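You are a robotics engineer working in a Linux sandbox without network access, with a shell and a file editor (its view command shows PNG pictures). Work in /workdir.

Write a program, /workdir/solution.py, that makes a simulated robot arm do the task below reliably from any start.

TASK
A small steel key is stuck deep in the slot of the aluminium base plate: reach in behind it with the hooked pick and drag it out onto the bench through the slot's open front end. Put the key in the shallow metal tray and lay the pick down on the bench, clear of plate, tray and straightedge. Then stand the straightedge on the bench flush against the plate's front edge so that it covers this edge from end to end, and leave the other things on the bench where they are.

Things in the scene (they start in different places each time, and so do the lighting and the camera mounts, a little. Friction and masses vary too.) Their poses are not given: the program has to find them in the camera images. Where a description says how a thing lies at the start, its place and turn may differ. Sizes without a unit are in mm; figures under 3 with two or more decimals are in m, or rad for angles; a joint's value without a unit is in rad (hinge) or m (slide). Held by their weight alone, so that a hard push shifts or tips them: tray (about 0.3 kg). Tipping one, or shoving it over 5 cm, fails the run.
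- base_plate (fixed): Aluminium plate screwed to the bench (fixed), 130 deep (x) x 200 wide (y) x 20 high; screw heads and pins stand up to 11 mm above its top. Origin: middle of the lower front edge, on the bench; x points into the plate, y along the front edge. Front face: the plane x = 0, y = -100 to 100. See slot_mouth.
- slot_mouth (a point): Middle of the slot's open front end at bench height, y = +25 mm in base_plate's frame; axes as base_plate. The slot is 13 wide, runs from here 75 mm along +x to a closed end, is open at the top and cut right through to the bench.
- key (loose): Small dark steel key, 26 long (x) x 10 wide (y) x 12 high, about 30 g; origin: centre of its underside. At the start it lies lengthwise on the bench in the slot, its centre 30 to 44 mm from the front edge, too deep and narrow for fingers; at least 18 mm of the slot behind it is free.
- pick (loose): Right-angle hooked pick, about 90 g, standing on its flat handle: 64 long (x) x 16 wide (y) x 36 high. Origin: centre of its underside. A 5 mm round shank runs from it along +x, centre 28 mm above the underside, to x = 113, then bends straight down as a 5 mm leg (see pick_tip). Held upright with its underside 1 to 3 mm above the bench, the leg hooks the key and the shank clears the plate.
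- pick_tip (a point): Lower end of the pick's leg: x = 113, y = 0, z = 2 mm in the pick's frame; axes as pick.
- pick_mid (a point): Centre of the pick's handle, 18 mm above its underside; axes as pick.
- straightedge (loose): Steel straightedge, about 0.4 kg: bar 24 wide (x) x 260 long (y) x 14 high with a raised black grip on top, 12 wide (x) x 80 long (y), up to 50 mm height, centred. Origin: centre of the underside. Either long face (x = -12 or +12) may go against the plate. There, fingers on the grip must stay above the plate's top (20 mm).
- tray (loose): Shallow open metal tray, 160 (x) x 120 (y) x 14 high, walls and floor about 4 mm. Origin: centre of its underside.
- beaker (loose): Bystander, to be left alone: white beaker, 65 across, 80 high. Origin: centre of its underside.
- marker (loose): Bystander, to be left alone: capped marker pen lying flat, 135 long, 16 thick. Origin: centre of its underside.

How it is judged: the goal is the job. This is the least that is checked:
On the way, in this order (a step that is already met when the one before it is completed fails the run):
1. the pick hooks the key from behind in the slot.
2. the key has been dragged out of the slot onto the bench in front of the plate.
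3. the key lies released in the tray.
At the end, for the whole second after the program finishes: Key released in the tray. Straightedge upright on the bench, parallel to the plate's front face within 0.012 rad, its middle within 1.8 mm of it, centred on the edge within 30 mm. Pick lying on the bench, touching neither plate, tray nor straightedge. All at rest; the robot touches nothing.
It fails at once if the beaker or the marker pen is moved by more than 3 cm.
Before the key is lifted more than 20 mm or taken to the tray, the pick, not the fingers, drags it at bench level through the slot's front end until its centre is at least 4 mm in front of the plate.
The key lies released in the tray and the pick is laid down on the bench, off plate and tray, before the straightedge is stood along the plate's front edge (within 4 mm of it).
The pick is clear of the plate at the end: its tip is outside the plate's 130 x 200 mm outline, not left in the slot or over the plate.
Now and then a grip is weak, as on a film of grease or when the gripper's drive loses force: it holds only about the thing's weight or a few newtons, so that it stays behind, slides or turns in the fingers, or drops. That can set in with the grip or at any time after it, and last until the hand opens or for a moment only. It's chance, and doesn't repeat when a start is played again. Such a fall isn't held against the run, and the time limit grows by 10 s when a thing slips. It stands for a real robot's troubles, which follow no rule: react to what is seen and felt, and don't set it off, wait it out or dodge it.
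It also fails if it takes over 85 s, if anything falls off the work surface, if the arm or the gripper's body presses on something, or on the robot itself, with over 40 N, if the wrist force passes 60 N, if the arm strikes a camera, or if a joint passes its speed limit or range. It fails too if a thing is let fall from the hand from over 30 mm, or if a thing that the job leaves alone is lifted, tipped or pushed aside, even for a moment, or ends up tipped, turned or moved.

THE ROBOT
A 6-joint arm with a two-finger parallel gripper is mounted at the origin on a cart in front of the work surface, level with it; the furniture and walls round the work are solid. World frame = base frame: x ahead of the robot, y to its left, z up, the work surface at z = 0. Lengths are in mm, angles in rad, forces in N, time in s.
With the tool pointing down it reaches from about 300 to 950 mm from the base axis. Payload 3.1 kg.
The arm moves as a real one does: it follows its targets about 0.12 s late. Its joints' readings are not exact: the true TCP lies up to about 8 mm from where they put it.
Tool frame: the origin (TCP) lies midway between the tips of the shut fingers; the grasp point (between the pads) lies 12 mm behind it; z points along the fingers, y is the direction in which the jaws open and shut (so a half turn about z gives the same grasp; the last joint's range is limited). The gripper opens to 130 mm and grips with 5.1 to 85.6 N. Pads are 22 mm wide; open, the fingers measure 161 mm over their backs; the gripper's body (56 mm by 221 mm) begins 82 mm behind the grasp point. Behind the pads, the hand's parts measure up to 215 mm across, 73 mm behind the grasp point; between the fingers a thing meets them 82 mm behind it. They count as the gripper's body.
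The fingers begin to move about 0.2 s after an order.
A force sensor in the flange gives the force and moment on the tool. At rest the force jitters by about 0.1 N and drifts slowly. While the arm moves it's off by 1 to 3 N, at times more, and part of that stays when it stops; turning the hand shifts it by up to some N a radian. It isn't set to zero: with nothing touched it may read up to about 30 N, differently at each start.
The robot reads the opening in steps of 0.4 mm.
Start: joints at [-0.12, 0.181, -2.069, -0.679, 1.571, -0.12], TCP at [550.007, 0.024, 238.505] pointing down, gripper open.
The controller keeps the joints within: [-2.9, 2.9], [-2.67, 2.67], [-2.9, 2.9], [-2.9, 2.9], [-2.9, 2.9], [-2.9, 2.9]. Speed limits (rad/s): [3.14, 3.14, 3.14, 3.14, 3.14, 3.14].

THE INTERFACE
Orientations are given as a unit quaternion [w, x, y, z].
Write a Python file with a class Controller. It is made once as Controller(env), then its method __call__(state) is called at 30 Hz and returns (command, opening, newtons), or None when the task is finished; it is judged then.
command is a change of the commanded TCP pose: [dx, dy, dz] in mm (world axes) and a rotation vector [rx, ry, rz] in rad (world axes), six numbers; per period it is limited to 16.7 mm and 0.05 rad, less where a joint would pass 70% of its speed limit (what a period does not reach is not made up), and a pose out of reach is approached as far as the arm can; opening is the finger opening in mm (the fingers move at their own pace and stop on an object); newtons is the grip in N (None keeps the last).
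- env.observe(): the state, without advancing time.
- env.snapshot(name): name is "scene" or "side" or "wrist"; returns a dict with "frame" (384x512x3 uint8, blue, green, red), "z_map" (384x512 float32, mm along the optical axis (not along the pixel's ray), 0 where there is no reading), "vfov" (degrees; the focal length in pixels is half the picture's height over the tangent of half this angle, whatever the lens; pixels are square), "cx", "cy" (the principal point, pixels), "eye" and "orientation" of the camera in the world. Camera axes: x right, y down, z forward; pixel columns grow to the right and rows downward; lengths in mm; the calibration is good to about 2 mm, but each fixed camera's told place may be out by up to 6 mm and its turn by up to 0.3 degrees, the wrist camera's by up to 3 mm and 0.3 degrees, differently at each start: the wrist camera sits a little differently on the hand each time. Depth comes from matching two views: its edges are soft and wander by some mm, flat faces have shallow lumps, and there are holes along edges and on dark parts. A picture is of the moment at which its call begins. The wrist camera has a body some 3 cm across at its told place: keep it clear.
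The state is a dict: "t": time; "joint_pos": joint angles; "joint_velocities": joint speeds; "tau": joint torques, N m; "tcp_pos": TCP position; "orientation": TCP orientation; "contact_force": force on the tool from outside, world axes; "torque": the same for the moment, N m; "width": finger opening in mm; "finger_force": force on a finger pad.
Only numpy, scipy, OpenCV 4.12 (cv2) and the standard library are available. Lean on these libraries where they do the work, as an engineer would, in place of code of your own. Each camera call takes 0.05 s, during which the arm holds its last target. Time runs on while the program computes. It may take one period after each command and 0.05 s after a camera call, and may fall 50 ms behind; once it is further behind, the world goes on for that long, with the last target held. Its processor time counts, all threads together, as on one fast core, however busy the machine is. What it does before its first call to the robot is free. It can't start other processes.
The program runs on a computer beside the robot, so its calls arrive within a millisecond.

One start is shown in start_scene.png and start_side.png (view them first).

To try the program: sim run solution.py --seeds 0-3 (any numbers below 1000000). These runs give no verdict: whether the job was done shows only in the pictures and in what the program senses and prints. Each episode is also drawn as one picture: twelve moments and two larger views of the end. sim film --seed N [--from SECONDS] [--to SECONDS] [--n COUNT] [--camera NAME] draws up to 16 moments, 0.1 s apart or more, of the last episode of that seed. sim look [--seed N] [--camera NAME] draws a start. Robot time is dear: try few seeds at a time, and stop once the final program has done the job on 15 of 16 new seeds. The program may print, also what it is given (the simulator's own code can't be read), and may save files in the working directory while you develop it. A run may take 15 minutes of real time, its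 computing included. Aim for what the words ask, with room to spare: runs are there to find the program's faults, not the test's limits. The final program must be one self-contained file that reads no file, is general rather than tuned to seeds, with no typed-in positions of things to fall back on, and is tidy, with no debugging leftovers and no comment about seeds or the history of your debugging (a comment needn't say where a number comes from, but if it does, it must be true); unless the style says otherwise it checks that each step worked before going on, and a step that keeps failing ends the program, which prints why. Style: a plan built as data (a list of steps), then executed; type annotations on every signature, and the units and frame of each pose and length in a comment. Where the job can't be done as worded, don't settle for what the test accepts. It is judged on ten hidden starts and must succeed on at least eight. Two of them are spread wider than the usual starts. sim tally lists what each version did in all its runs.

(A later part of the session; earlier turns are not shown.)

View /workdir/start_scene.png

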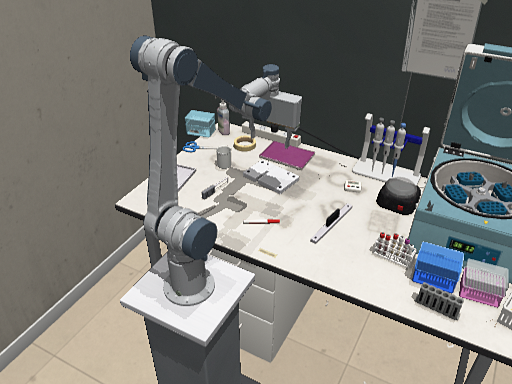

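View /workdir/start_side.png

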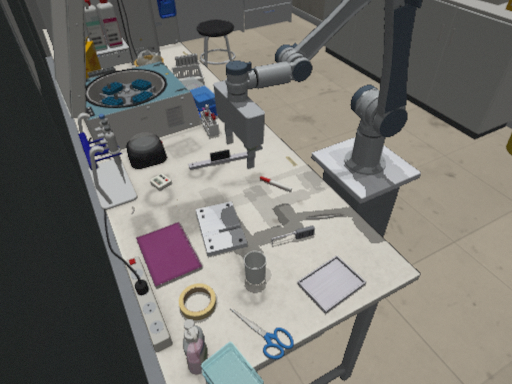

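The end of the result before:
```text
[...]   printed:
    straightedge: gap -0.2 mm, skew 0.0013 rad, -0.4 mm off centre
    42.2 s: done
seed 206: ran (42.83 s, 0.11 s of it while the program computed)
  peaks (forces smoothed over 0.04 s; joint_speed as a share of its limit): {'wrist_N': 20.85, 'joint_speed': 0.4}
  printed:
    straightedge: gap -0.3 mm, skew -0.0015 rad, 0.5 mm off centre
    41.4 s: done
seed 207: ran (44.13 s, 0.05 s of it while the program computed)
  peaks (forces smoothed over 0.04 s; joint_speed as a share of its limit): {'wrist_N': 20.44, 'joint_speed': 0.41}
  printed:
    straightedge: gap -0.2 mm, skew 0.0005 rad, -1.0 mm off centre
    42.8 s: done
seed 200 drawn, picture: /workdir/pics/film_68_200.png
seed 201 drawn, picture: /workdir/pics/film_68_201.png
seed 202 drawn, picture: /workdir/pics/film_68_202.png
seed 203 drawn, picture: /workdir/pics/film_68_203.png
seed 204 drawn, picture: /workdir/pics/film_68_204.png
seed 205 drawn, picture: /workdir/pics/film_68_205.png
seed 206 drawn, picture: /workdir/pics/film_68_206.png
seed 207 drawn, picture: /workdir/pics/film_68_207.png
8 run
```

```bash
cd /workdir; sim run solution.py --seeds 208-215
```

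```text
seed 208: ran (41.61 s, 0.17 s of it while the program computed)
  peaks (forces smoothed over 0.04 s; joint_speed as a share of its limit): {'wrist_N': 21.73, 'joint_speed': 0.47}
  printed:
    straightedge: gap -0.3 mm, skew 0.0008 rad, -0.4 mm off centre
    40.2 s: done
seed 209: ran (54.13 s, 0.22 s of it while the program computed)
  peaks (forces smoothed over 0.04 s; joint_speed as a share of its limit): {'wrist_N': 20.72, 'joint_speed': 0.57}
  printed:
    straightedge: gap -0.2 mm, skew -0.0012 rad, -0.9 mm off centre
    52.7 s: done
seed 210: ran (45.16 s, 0.11 s of it while the program computed)
  peaks (forces smoothed over 0.04 s; joint_speed as a share of its limit): {'wrist_N': 24.71, 'joint_speed': 0.39}
  printed:
    straightedge: gap -0.4 mm, skew -0.0009 rad, -0.1 mm off centre
    43.8 s: done
seed 211: ran (43.27 s, 0.18 s of it while the program computed)
  peaks (forces smoothed over 0.04 s; joint_speed as a share of its limit): {'wrist_N': 27.56, 'joint_speed': 0.49}
  printed:
    straightedge: gap 0.1 mm, skew -0.0001 rad, -0.8 mm off centre
    41.9 s: done
seed 212: ran (44.54 s, 0.11 s of it while the program computed)
  peaks (forces smoothed over 0.04 s; joint_speed as a share of its limit): {'wrist_N': 16.57, 'joint_speed': 0.39}
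  printed:
    straightedge: gap -0.6 mm, skew -0.0006 rad, -0.7 mm off centre
    43.2 s: done
seed 213: ran (43.7 s, 0.12 s of it while the program computed)
  peaks (forces smoothed over 0.04 s; joint_speed as a share of its limit): {'wrist_N': 26.01, 'joint_speed': 0.54}
  printed:
    straightedge: gap -0.3 mm, skew -0.0013 rad, 0.3 mm off centre
    42.3 s: done
seed 214: ran (43.53 s, 0.16 s of it while the program computed)
  peaks (forces smoothed over 0.04 s; joint_speed as a share of its limit): {'wrist_N': 15.91, 'joint_speed': 0.6}
  printed:
    straightedge: gap -0.3 mm, skew 0.0005 rad, -0.8 mm off centre
    42.1 s: done
seed 215: ran (44.7 s, 0.12 s of it while the program computed)
  peaks (forces smoothed over 0.04 s; joint_speed as a share of its limit): {'wrist_N': 22.46, 'joint_speed': 0.56}
  printed:
    straightedge: gap -0.2 mm, skew -0.0005 rad, -0.4 mm off centre
    43.3 s: done
seed 208 drawn, picture: /workdir/pics/film_76_208.png
seed 209 drawn, picture: /workdir/pics/film_76_209.png
seed 210 drawn, picture: /workdir/pics/film_76_210.png
seed 211 drawn, picture: /workdir/pics/film_76_211.png
seed 212 drawn, picture: /workdir/pics/film_76_212.png
seed 213 drawn, picture: /workdir/pics/film_76_213.png
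seed 214 drawn, picture: /workdir/pics/film_76_214.png
seed 215 drawn, picture: /workdir/pics/film_76_215.png
8 run
```

```bash
cd /workdir; python3 - <<'E'
import subprocess,glob,cv2,numpy as np
E=[];D=[]
for s in range(200,216):
    p=subprocess.run(f'sim look --seed {s} --camera side',shell=True,capture_output=True,text=True).stdout.split()[-1]
    a=cv2.resize(cv2.imread(p),(600,450),interpolation=cv2.INTER_CUBIC); b=cv2.imread(glob.glob(f'pics/film_*_{s}.png')[0])[-450:,600:]
    c=np.s_[130:430,110:490]; e=cv2.resize(b[c],None,fx=1.3,fy=1.3,interpolation=cv2.INTER_CUBIC); cv2.putText(e,str(s),(5,20),0,.7,(0,255,255),2); E.append(e)
    g=[cv2.GaussianBlur(cv2.cvtColor(x[c],cv2.COLOR_BGR2GRAY),(3,3),0).astype(float) for x in(a,b)]; g[0]*=np.median(g[1])/np.median(g[0]); g=[np.clip(x,0,255).astype(np.uint8) for x in g]
    D.append(cv2.resize(np.dstack([g[1],g[1],g[0]]),None,fx=1.3,fy=1.3))
for n,L in(('m',E),('m2',D)): cv2.imwrite(n+'.png',np.vstack([np.hstack(L[i:i+4]) for i in range(0,16,4)]))
E
sim tally | tail -8
```

View /workdir/m.png

View /workdir/m2.png

```text
version 12, devb.py: 1 runs, on seeds 21; peak wrist force 24 N, highest fall 6 mm, largest shift of a thing to be left alone 0 mm
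version 13, deva.py: 1 runs, on seeds 22; peak wrist force 19 N, highest fall 10 mm, largest shift of a thing to be left alone 0 mm
version 14, devb.py: 1 runs, on seeds 23; peak wrist force 3 N, highest fall 7 mm, largest shift of a thing to be left alone 0 mm
version 15, devb.py: 1 runs, on seeds 23; peak wrist force 28 N, highest fall 14 mm, largest shift of a thing to be left alone 0 mm
version 16, solution.py: 16 runs, on seeds 100-115; peak wrist force 66 N, highest fall 0 mm, largest shift of a thing to be left alone 21 mm
version 17, dev.py: 1 runs, on seeds 115; peak wrist force 64 N, highest fall 0 mm, largest shift of a thing to be left alone 0 mm
version 18, dev.py: 3 runs, on seeds 107,113,115; peak wrist force 23 N, highest fall 0 mm, largest shift of a thing to be left alone 0 mm
version 19, solution.py as it stands: 16 runs, on seeds 200-215; peak wrist force 28 N, highest fall 0 mm, largest shift of a thing to be left alone 24 mm
```

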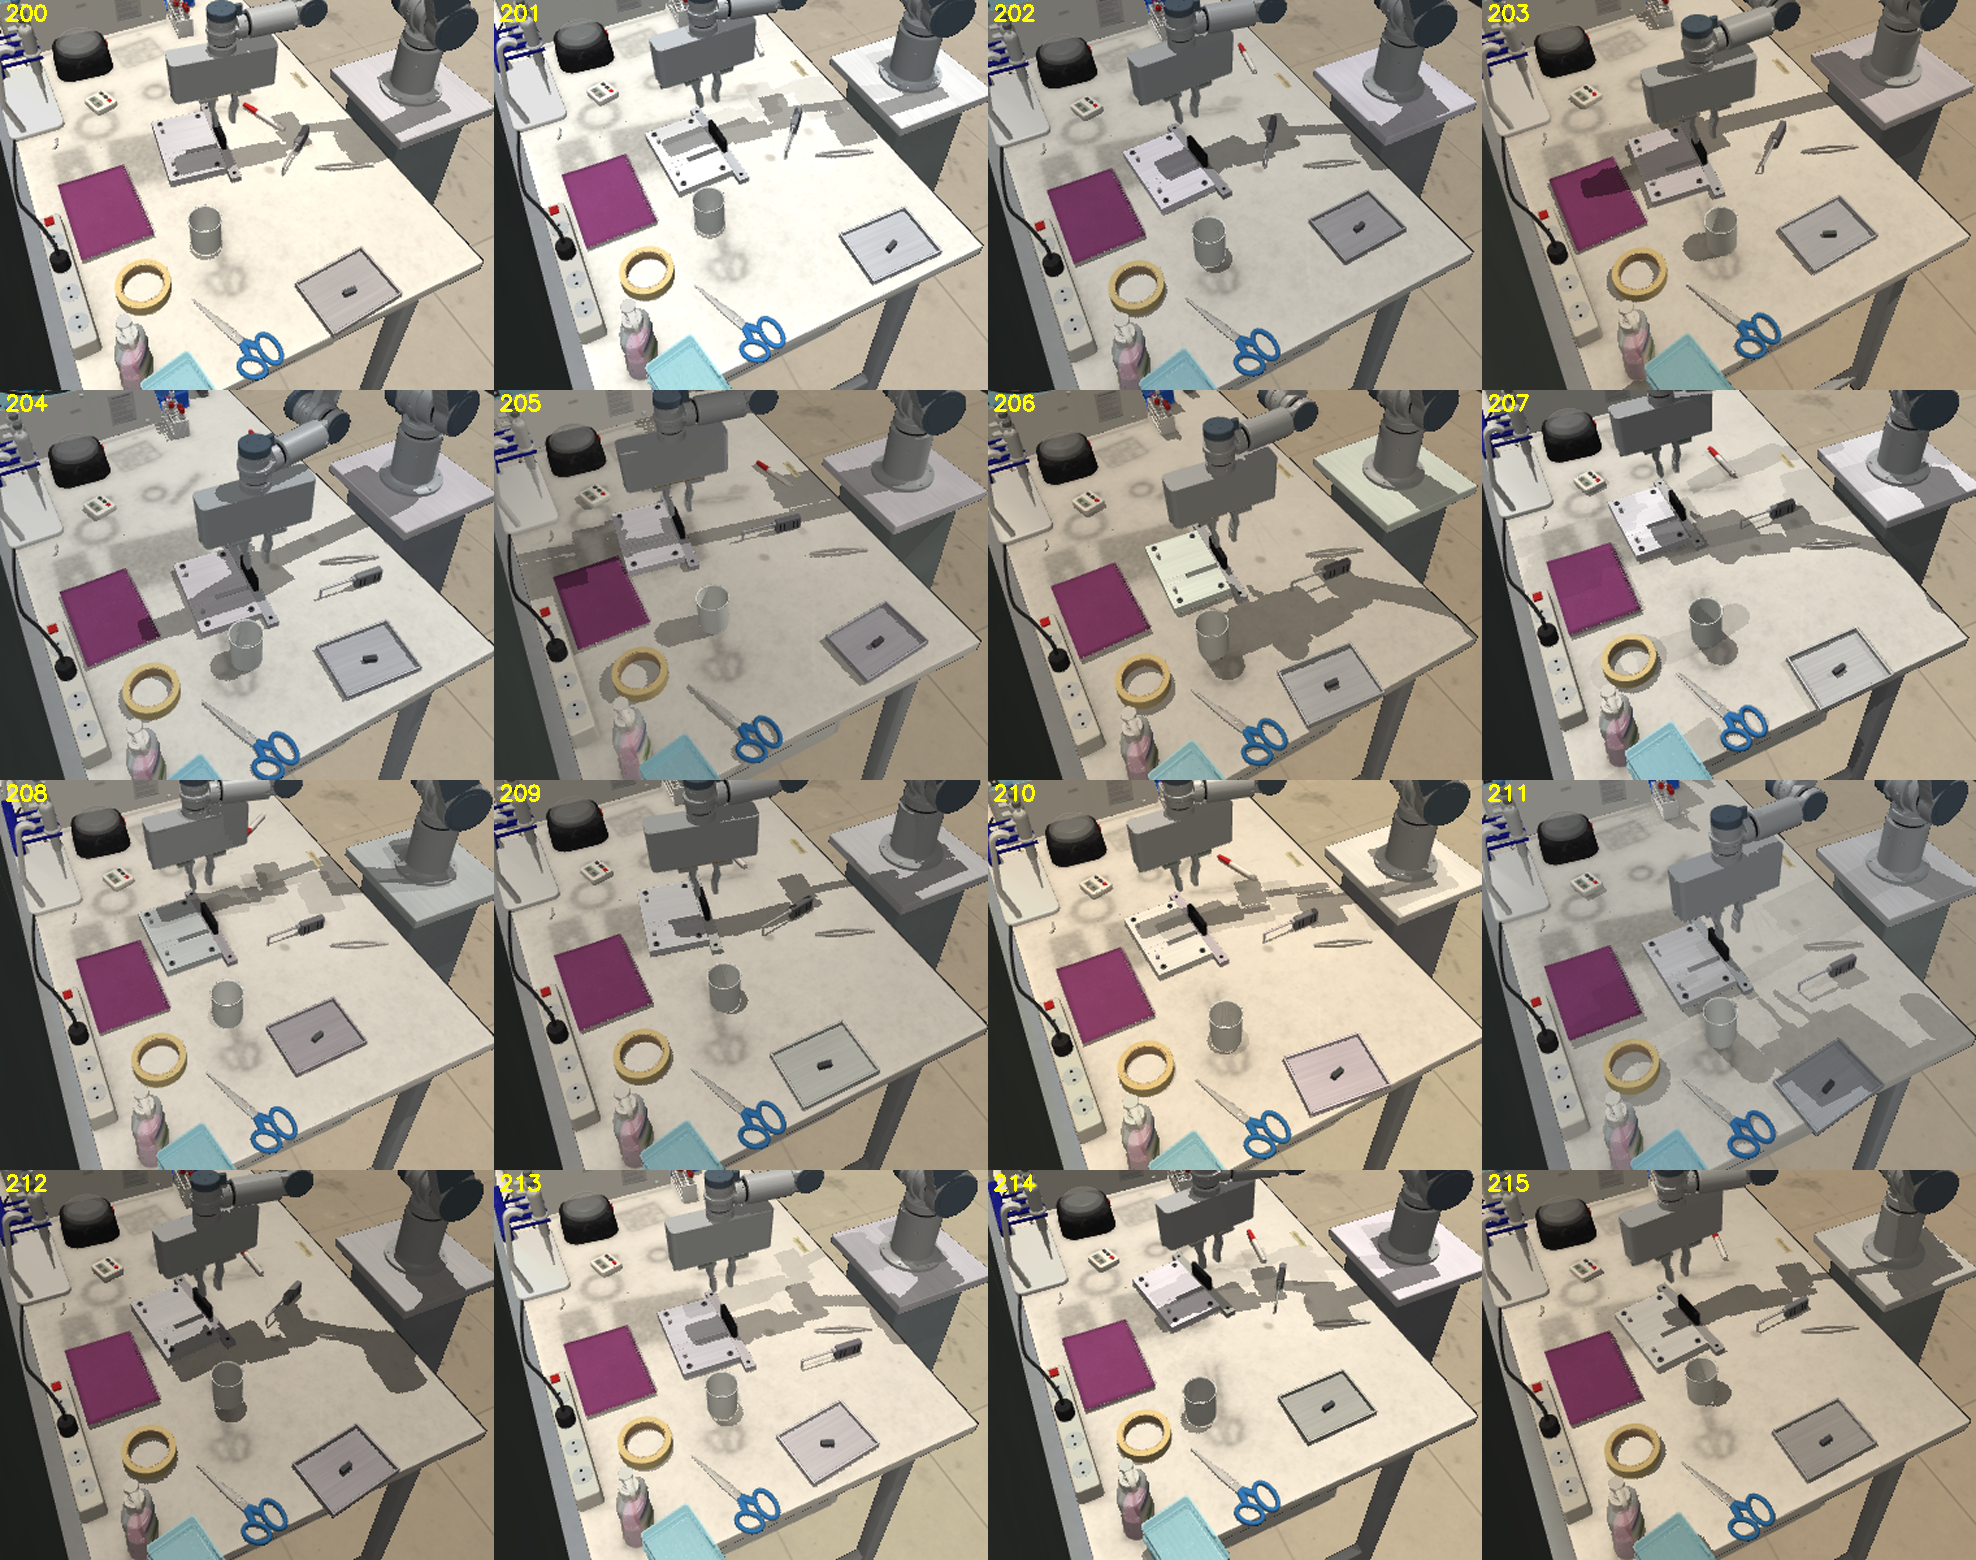

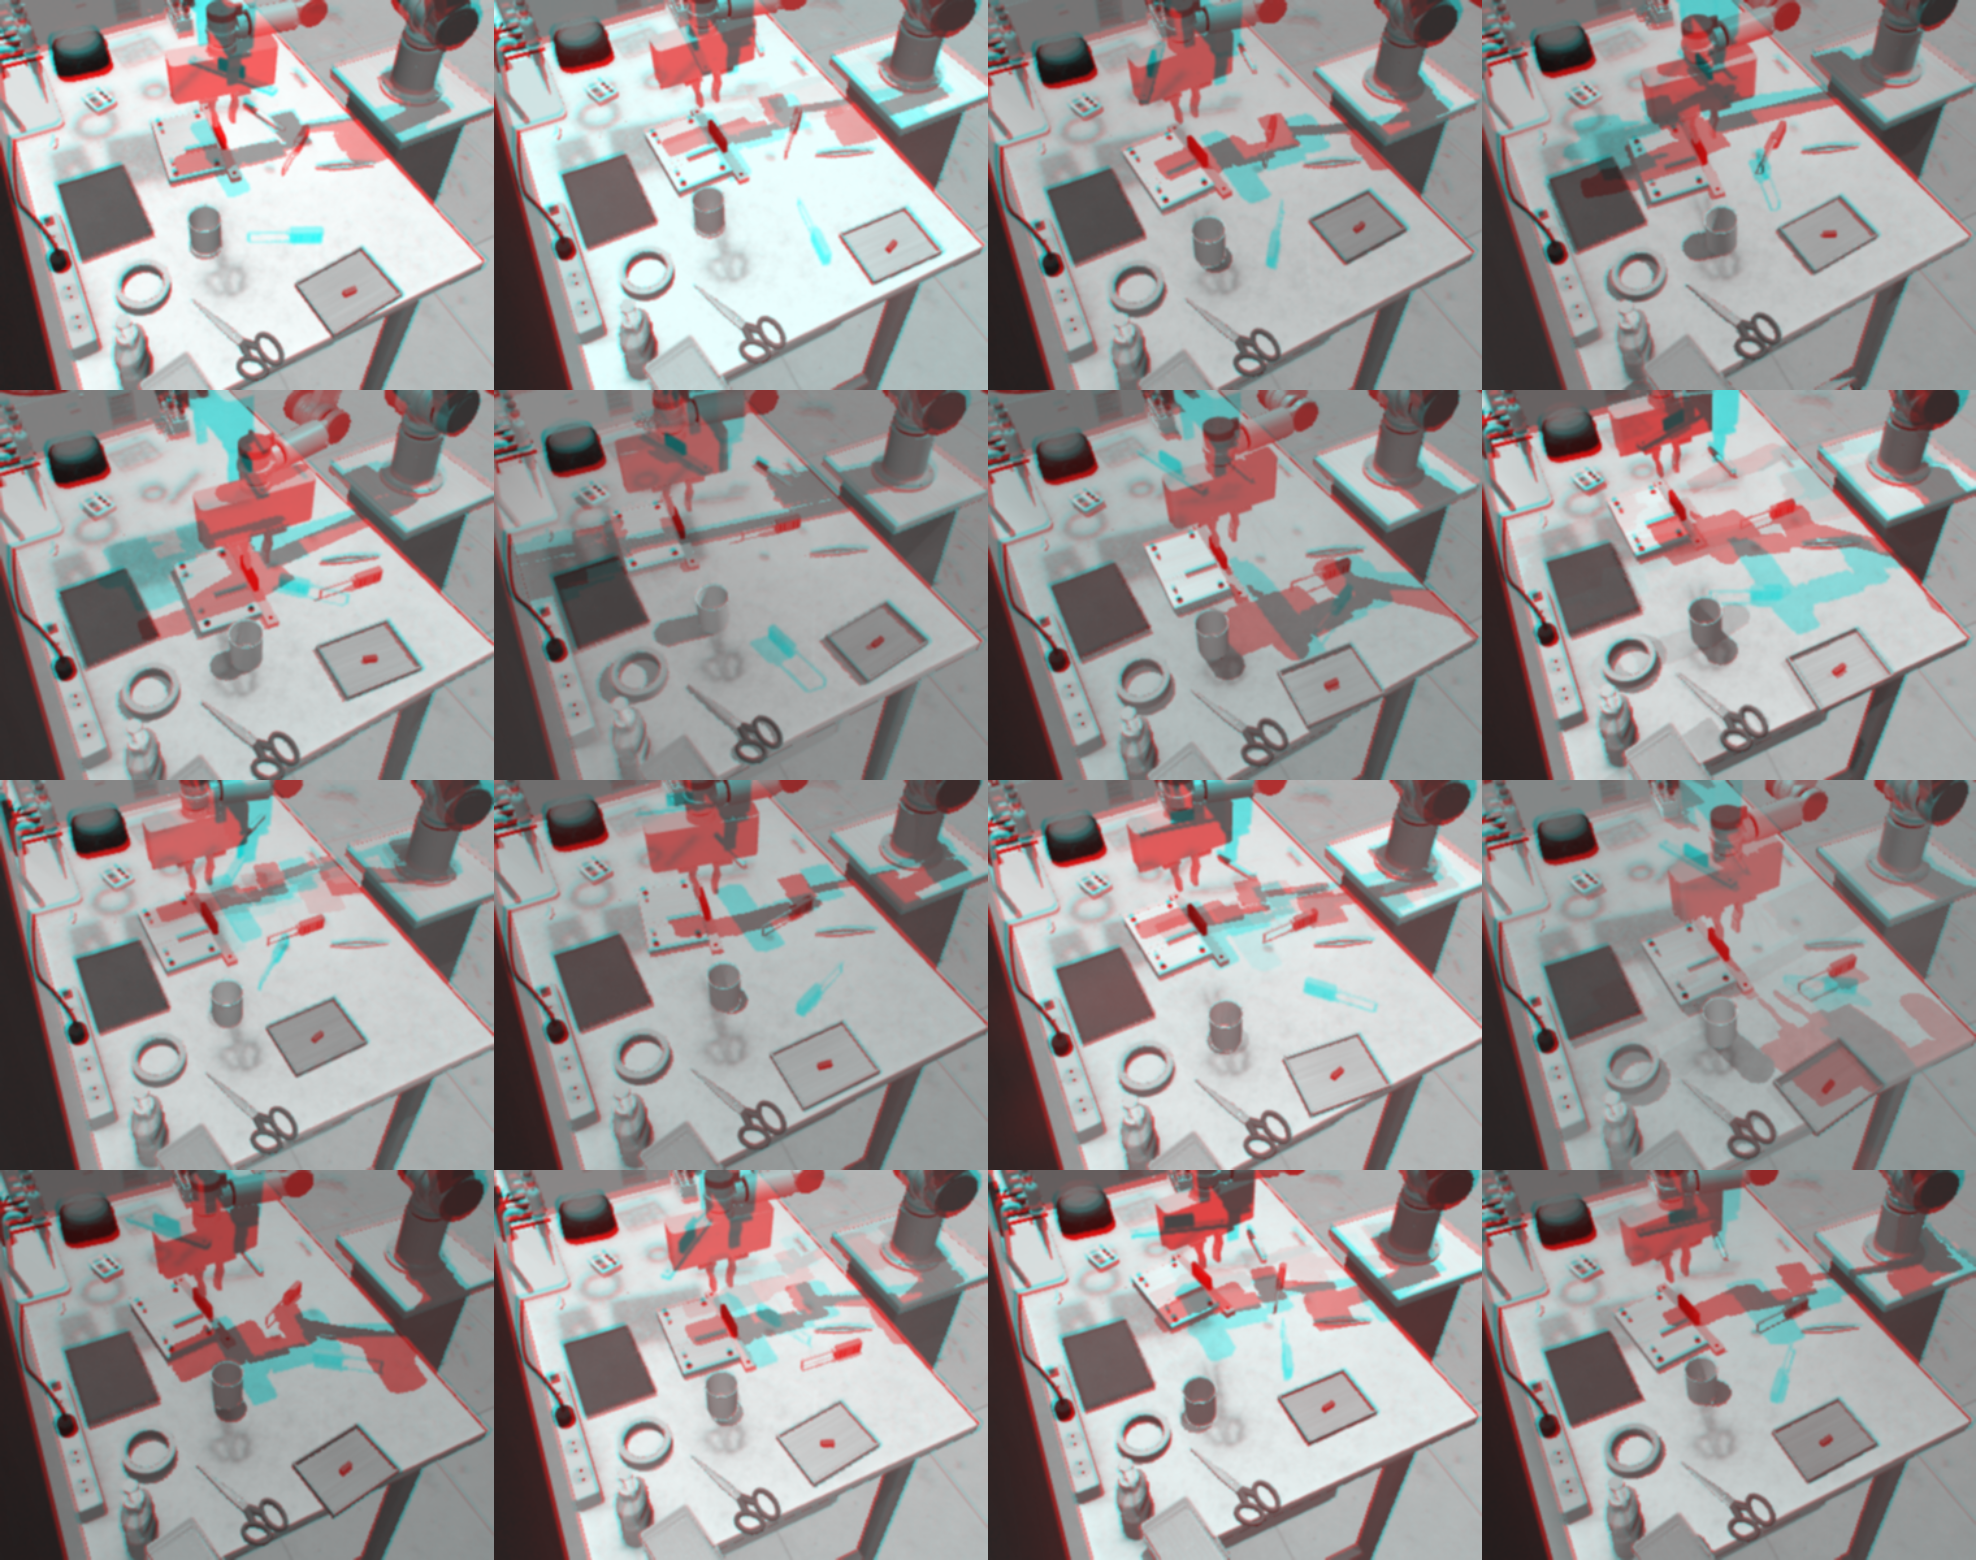

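```bash
cd /workdir; sim tally; python3 - <<'E'
import subprocess,glob,cv2,numpy as np
D=[]
for s in range(200,216):
    p=subprocess.run(f'sim film --seed {s} --camera scene --n 2',shell=True,capture_output=True,text=True).stdout.split()[-1]
    im=cv2.imread(p); 
    if s==200: print(im.shape)
    D.append(im)
import pickle; pickle.dump(D,open('D.pkl','wb')); cv2.imwrite('m.png',D[0])
E
```

View /workdir/m.png

```text
versions 1-7: 32 runs
version 8, deva.py: 1 runs, on seeds 18; peak wrist force 2 N, highest fall 7 mm, largest shift of a thing to be left alone 0 mm
version 9, devb.py: 1 runs, on seeds 19; peak wrist force 21 N, highest fall 11 mm, largest shift of a thing to be left alone 0 mm
version 10, devc.py: 1 runs, on seeds 20; peak wrist force 31 N, highest fall 1 mm, largest shift of a thing to be left alone 0 mm
version 11, deva.py: 1 runs, on seeds 18; peak wrist force 25 N, highest fall 11 mm, largest shift of a thing to be left alone 0 mm
version 12, devb.py: 1 runs, on seeds 21; peak wrist force 24 N, highest fall 6 mm, largest shift of a thing to be left alone 0 mm
version 13, deva.py: 1 runs, on seeds 22; peak wrist force 19 N, highest fall 10 mm, largest shift of a thing to be left alone 0 mm
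version 14, devb.py: 1 runs, on seeds 23; peak wrist force 3 N, highest fall 7 mm, largest shift of a thing to be left alone 0 mm
version 15, devb.py: 1 runs, on seeds 23; peak wrist force 28 N, highest fall 14 mm, largest shift of a thing to be left alone 0 mm
version 16, solution.py: 16 runs, on seeds 100-115; peak wrist force 66 N, highest fall 0 mm, largest shift of a thing to be left alone 21 mm
version 17, dev.py: 1 runs, on seeds 115; peak wrist force 64 N, highest fall 0 mm, largest shift of a thing to be left alone 0 mm
version 18, dev.py: 3 runs, on seeds 107,113,115; peak wrist force 23 N, highest fall 0 mm, largest shift of a thing to be left alone 0 mm
version 19, solution.py as it stands: 16 runs, on seeds 200-215; peak wrist force 28 N, highest fall 0 mm, largest shift of a thing to be left alone 24 mm
(450, 1200, 3)
```

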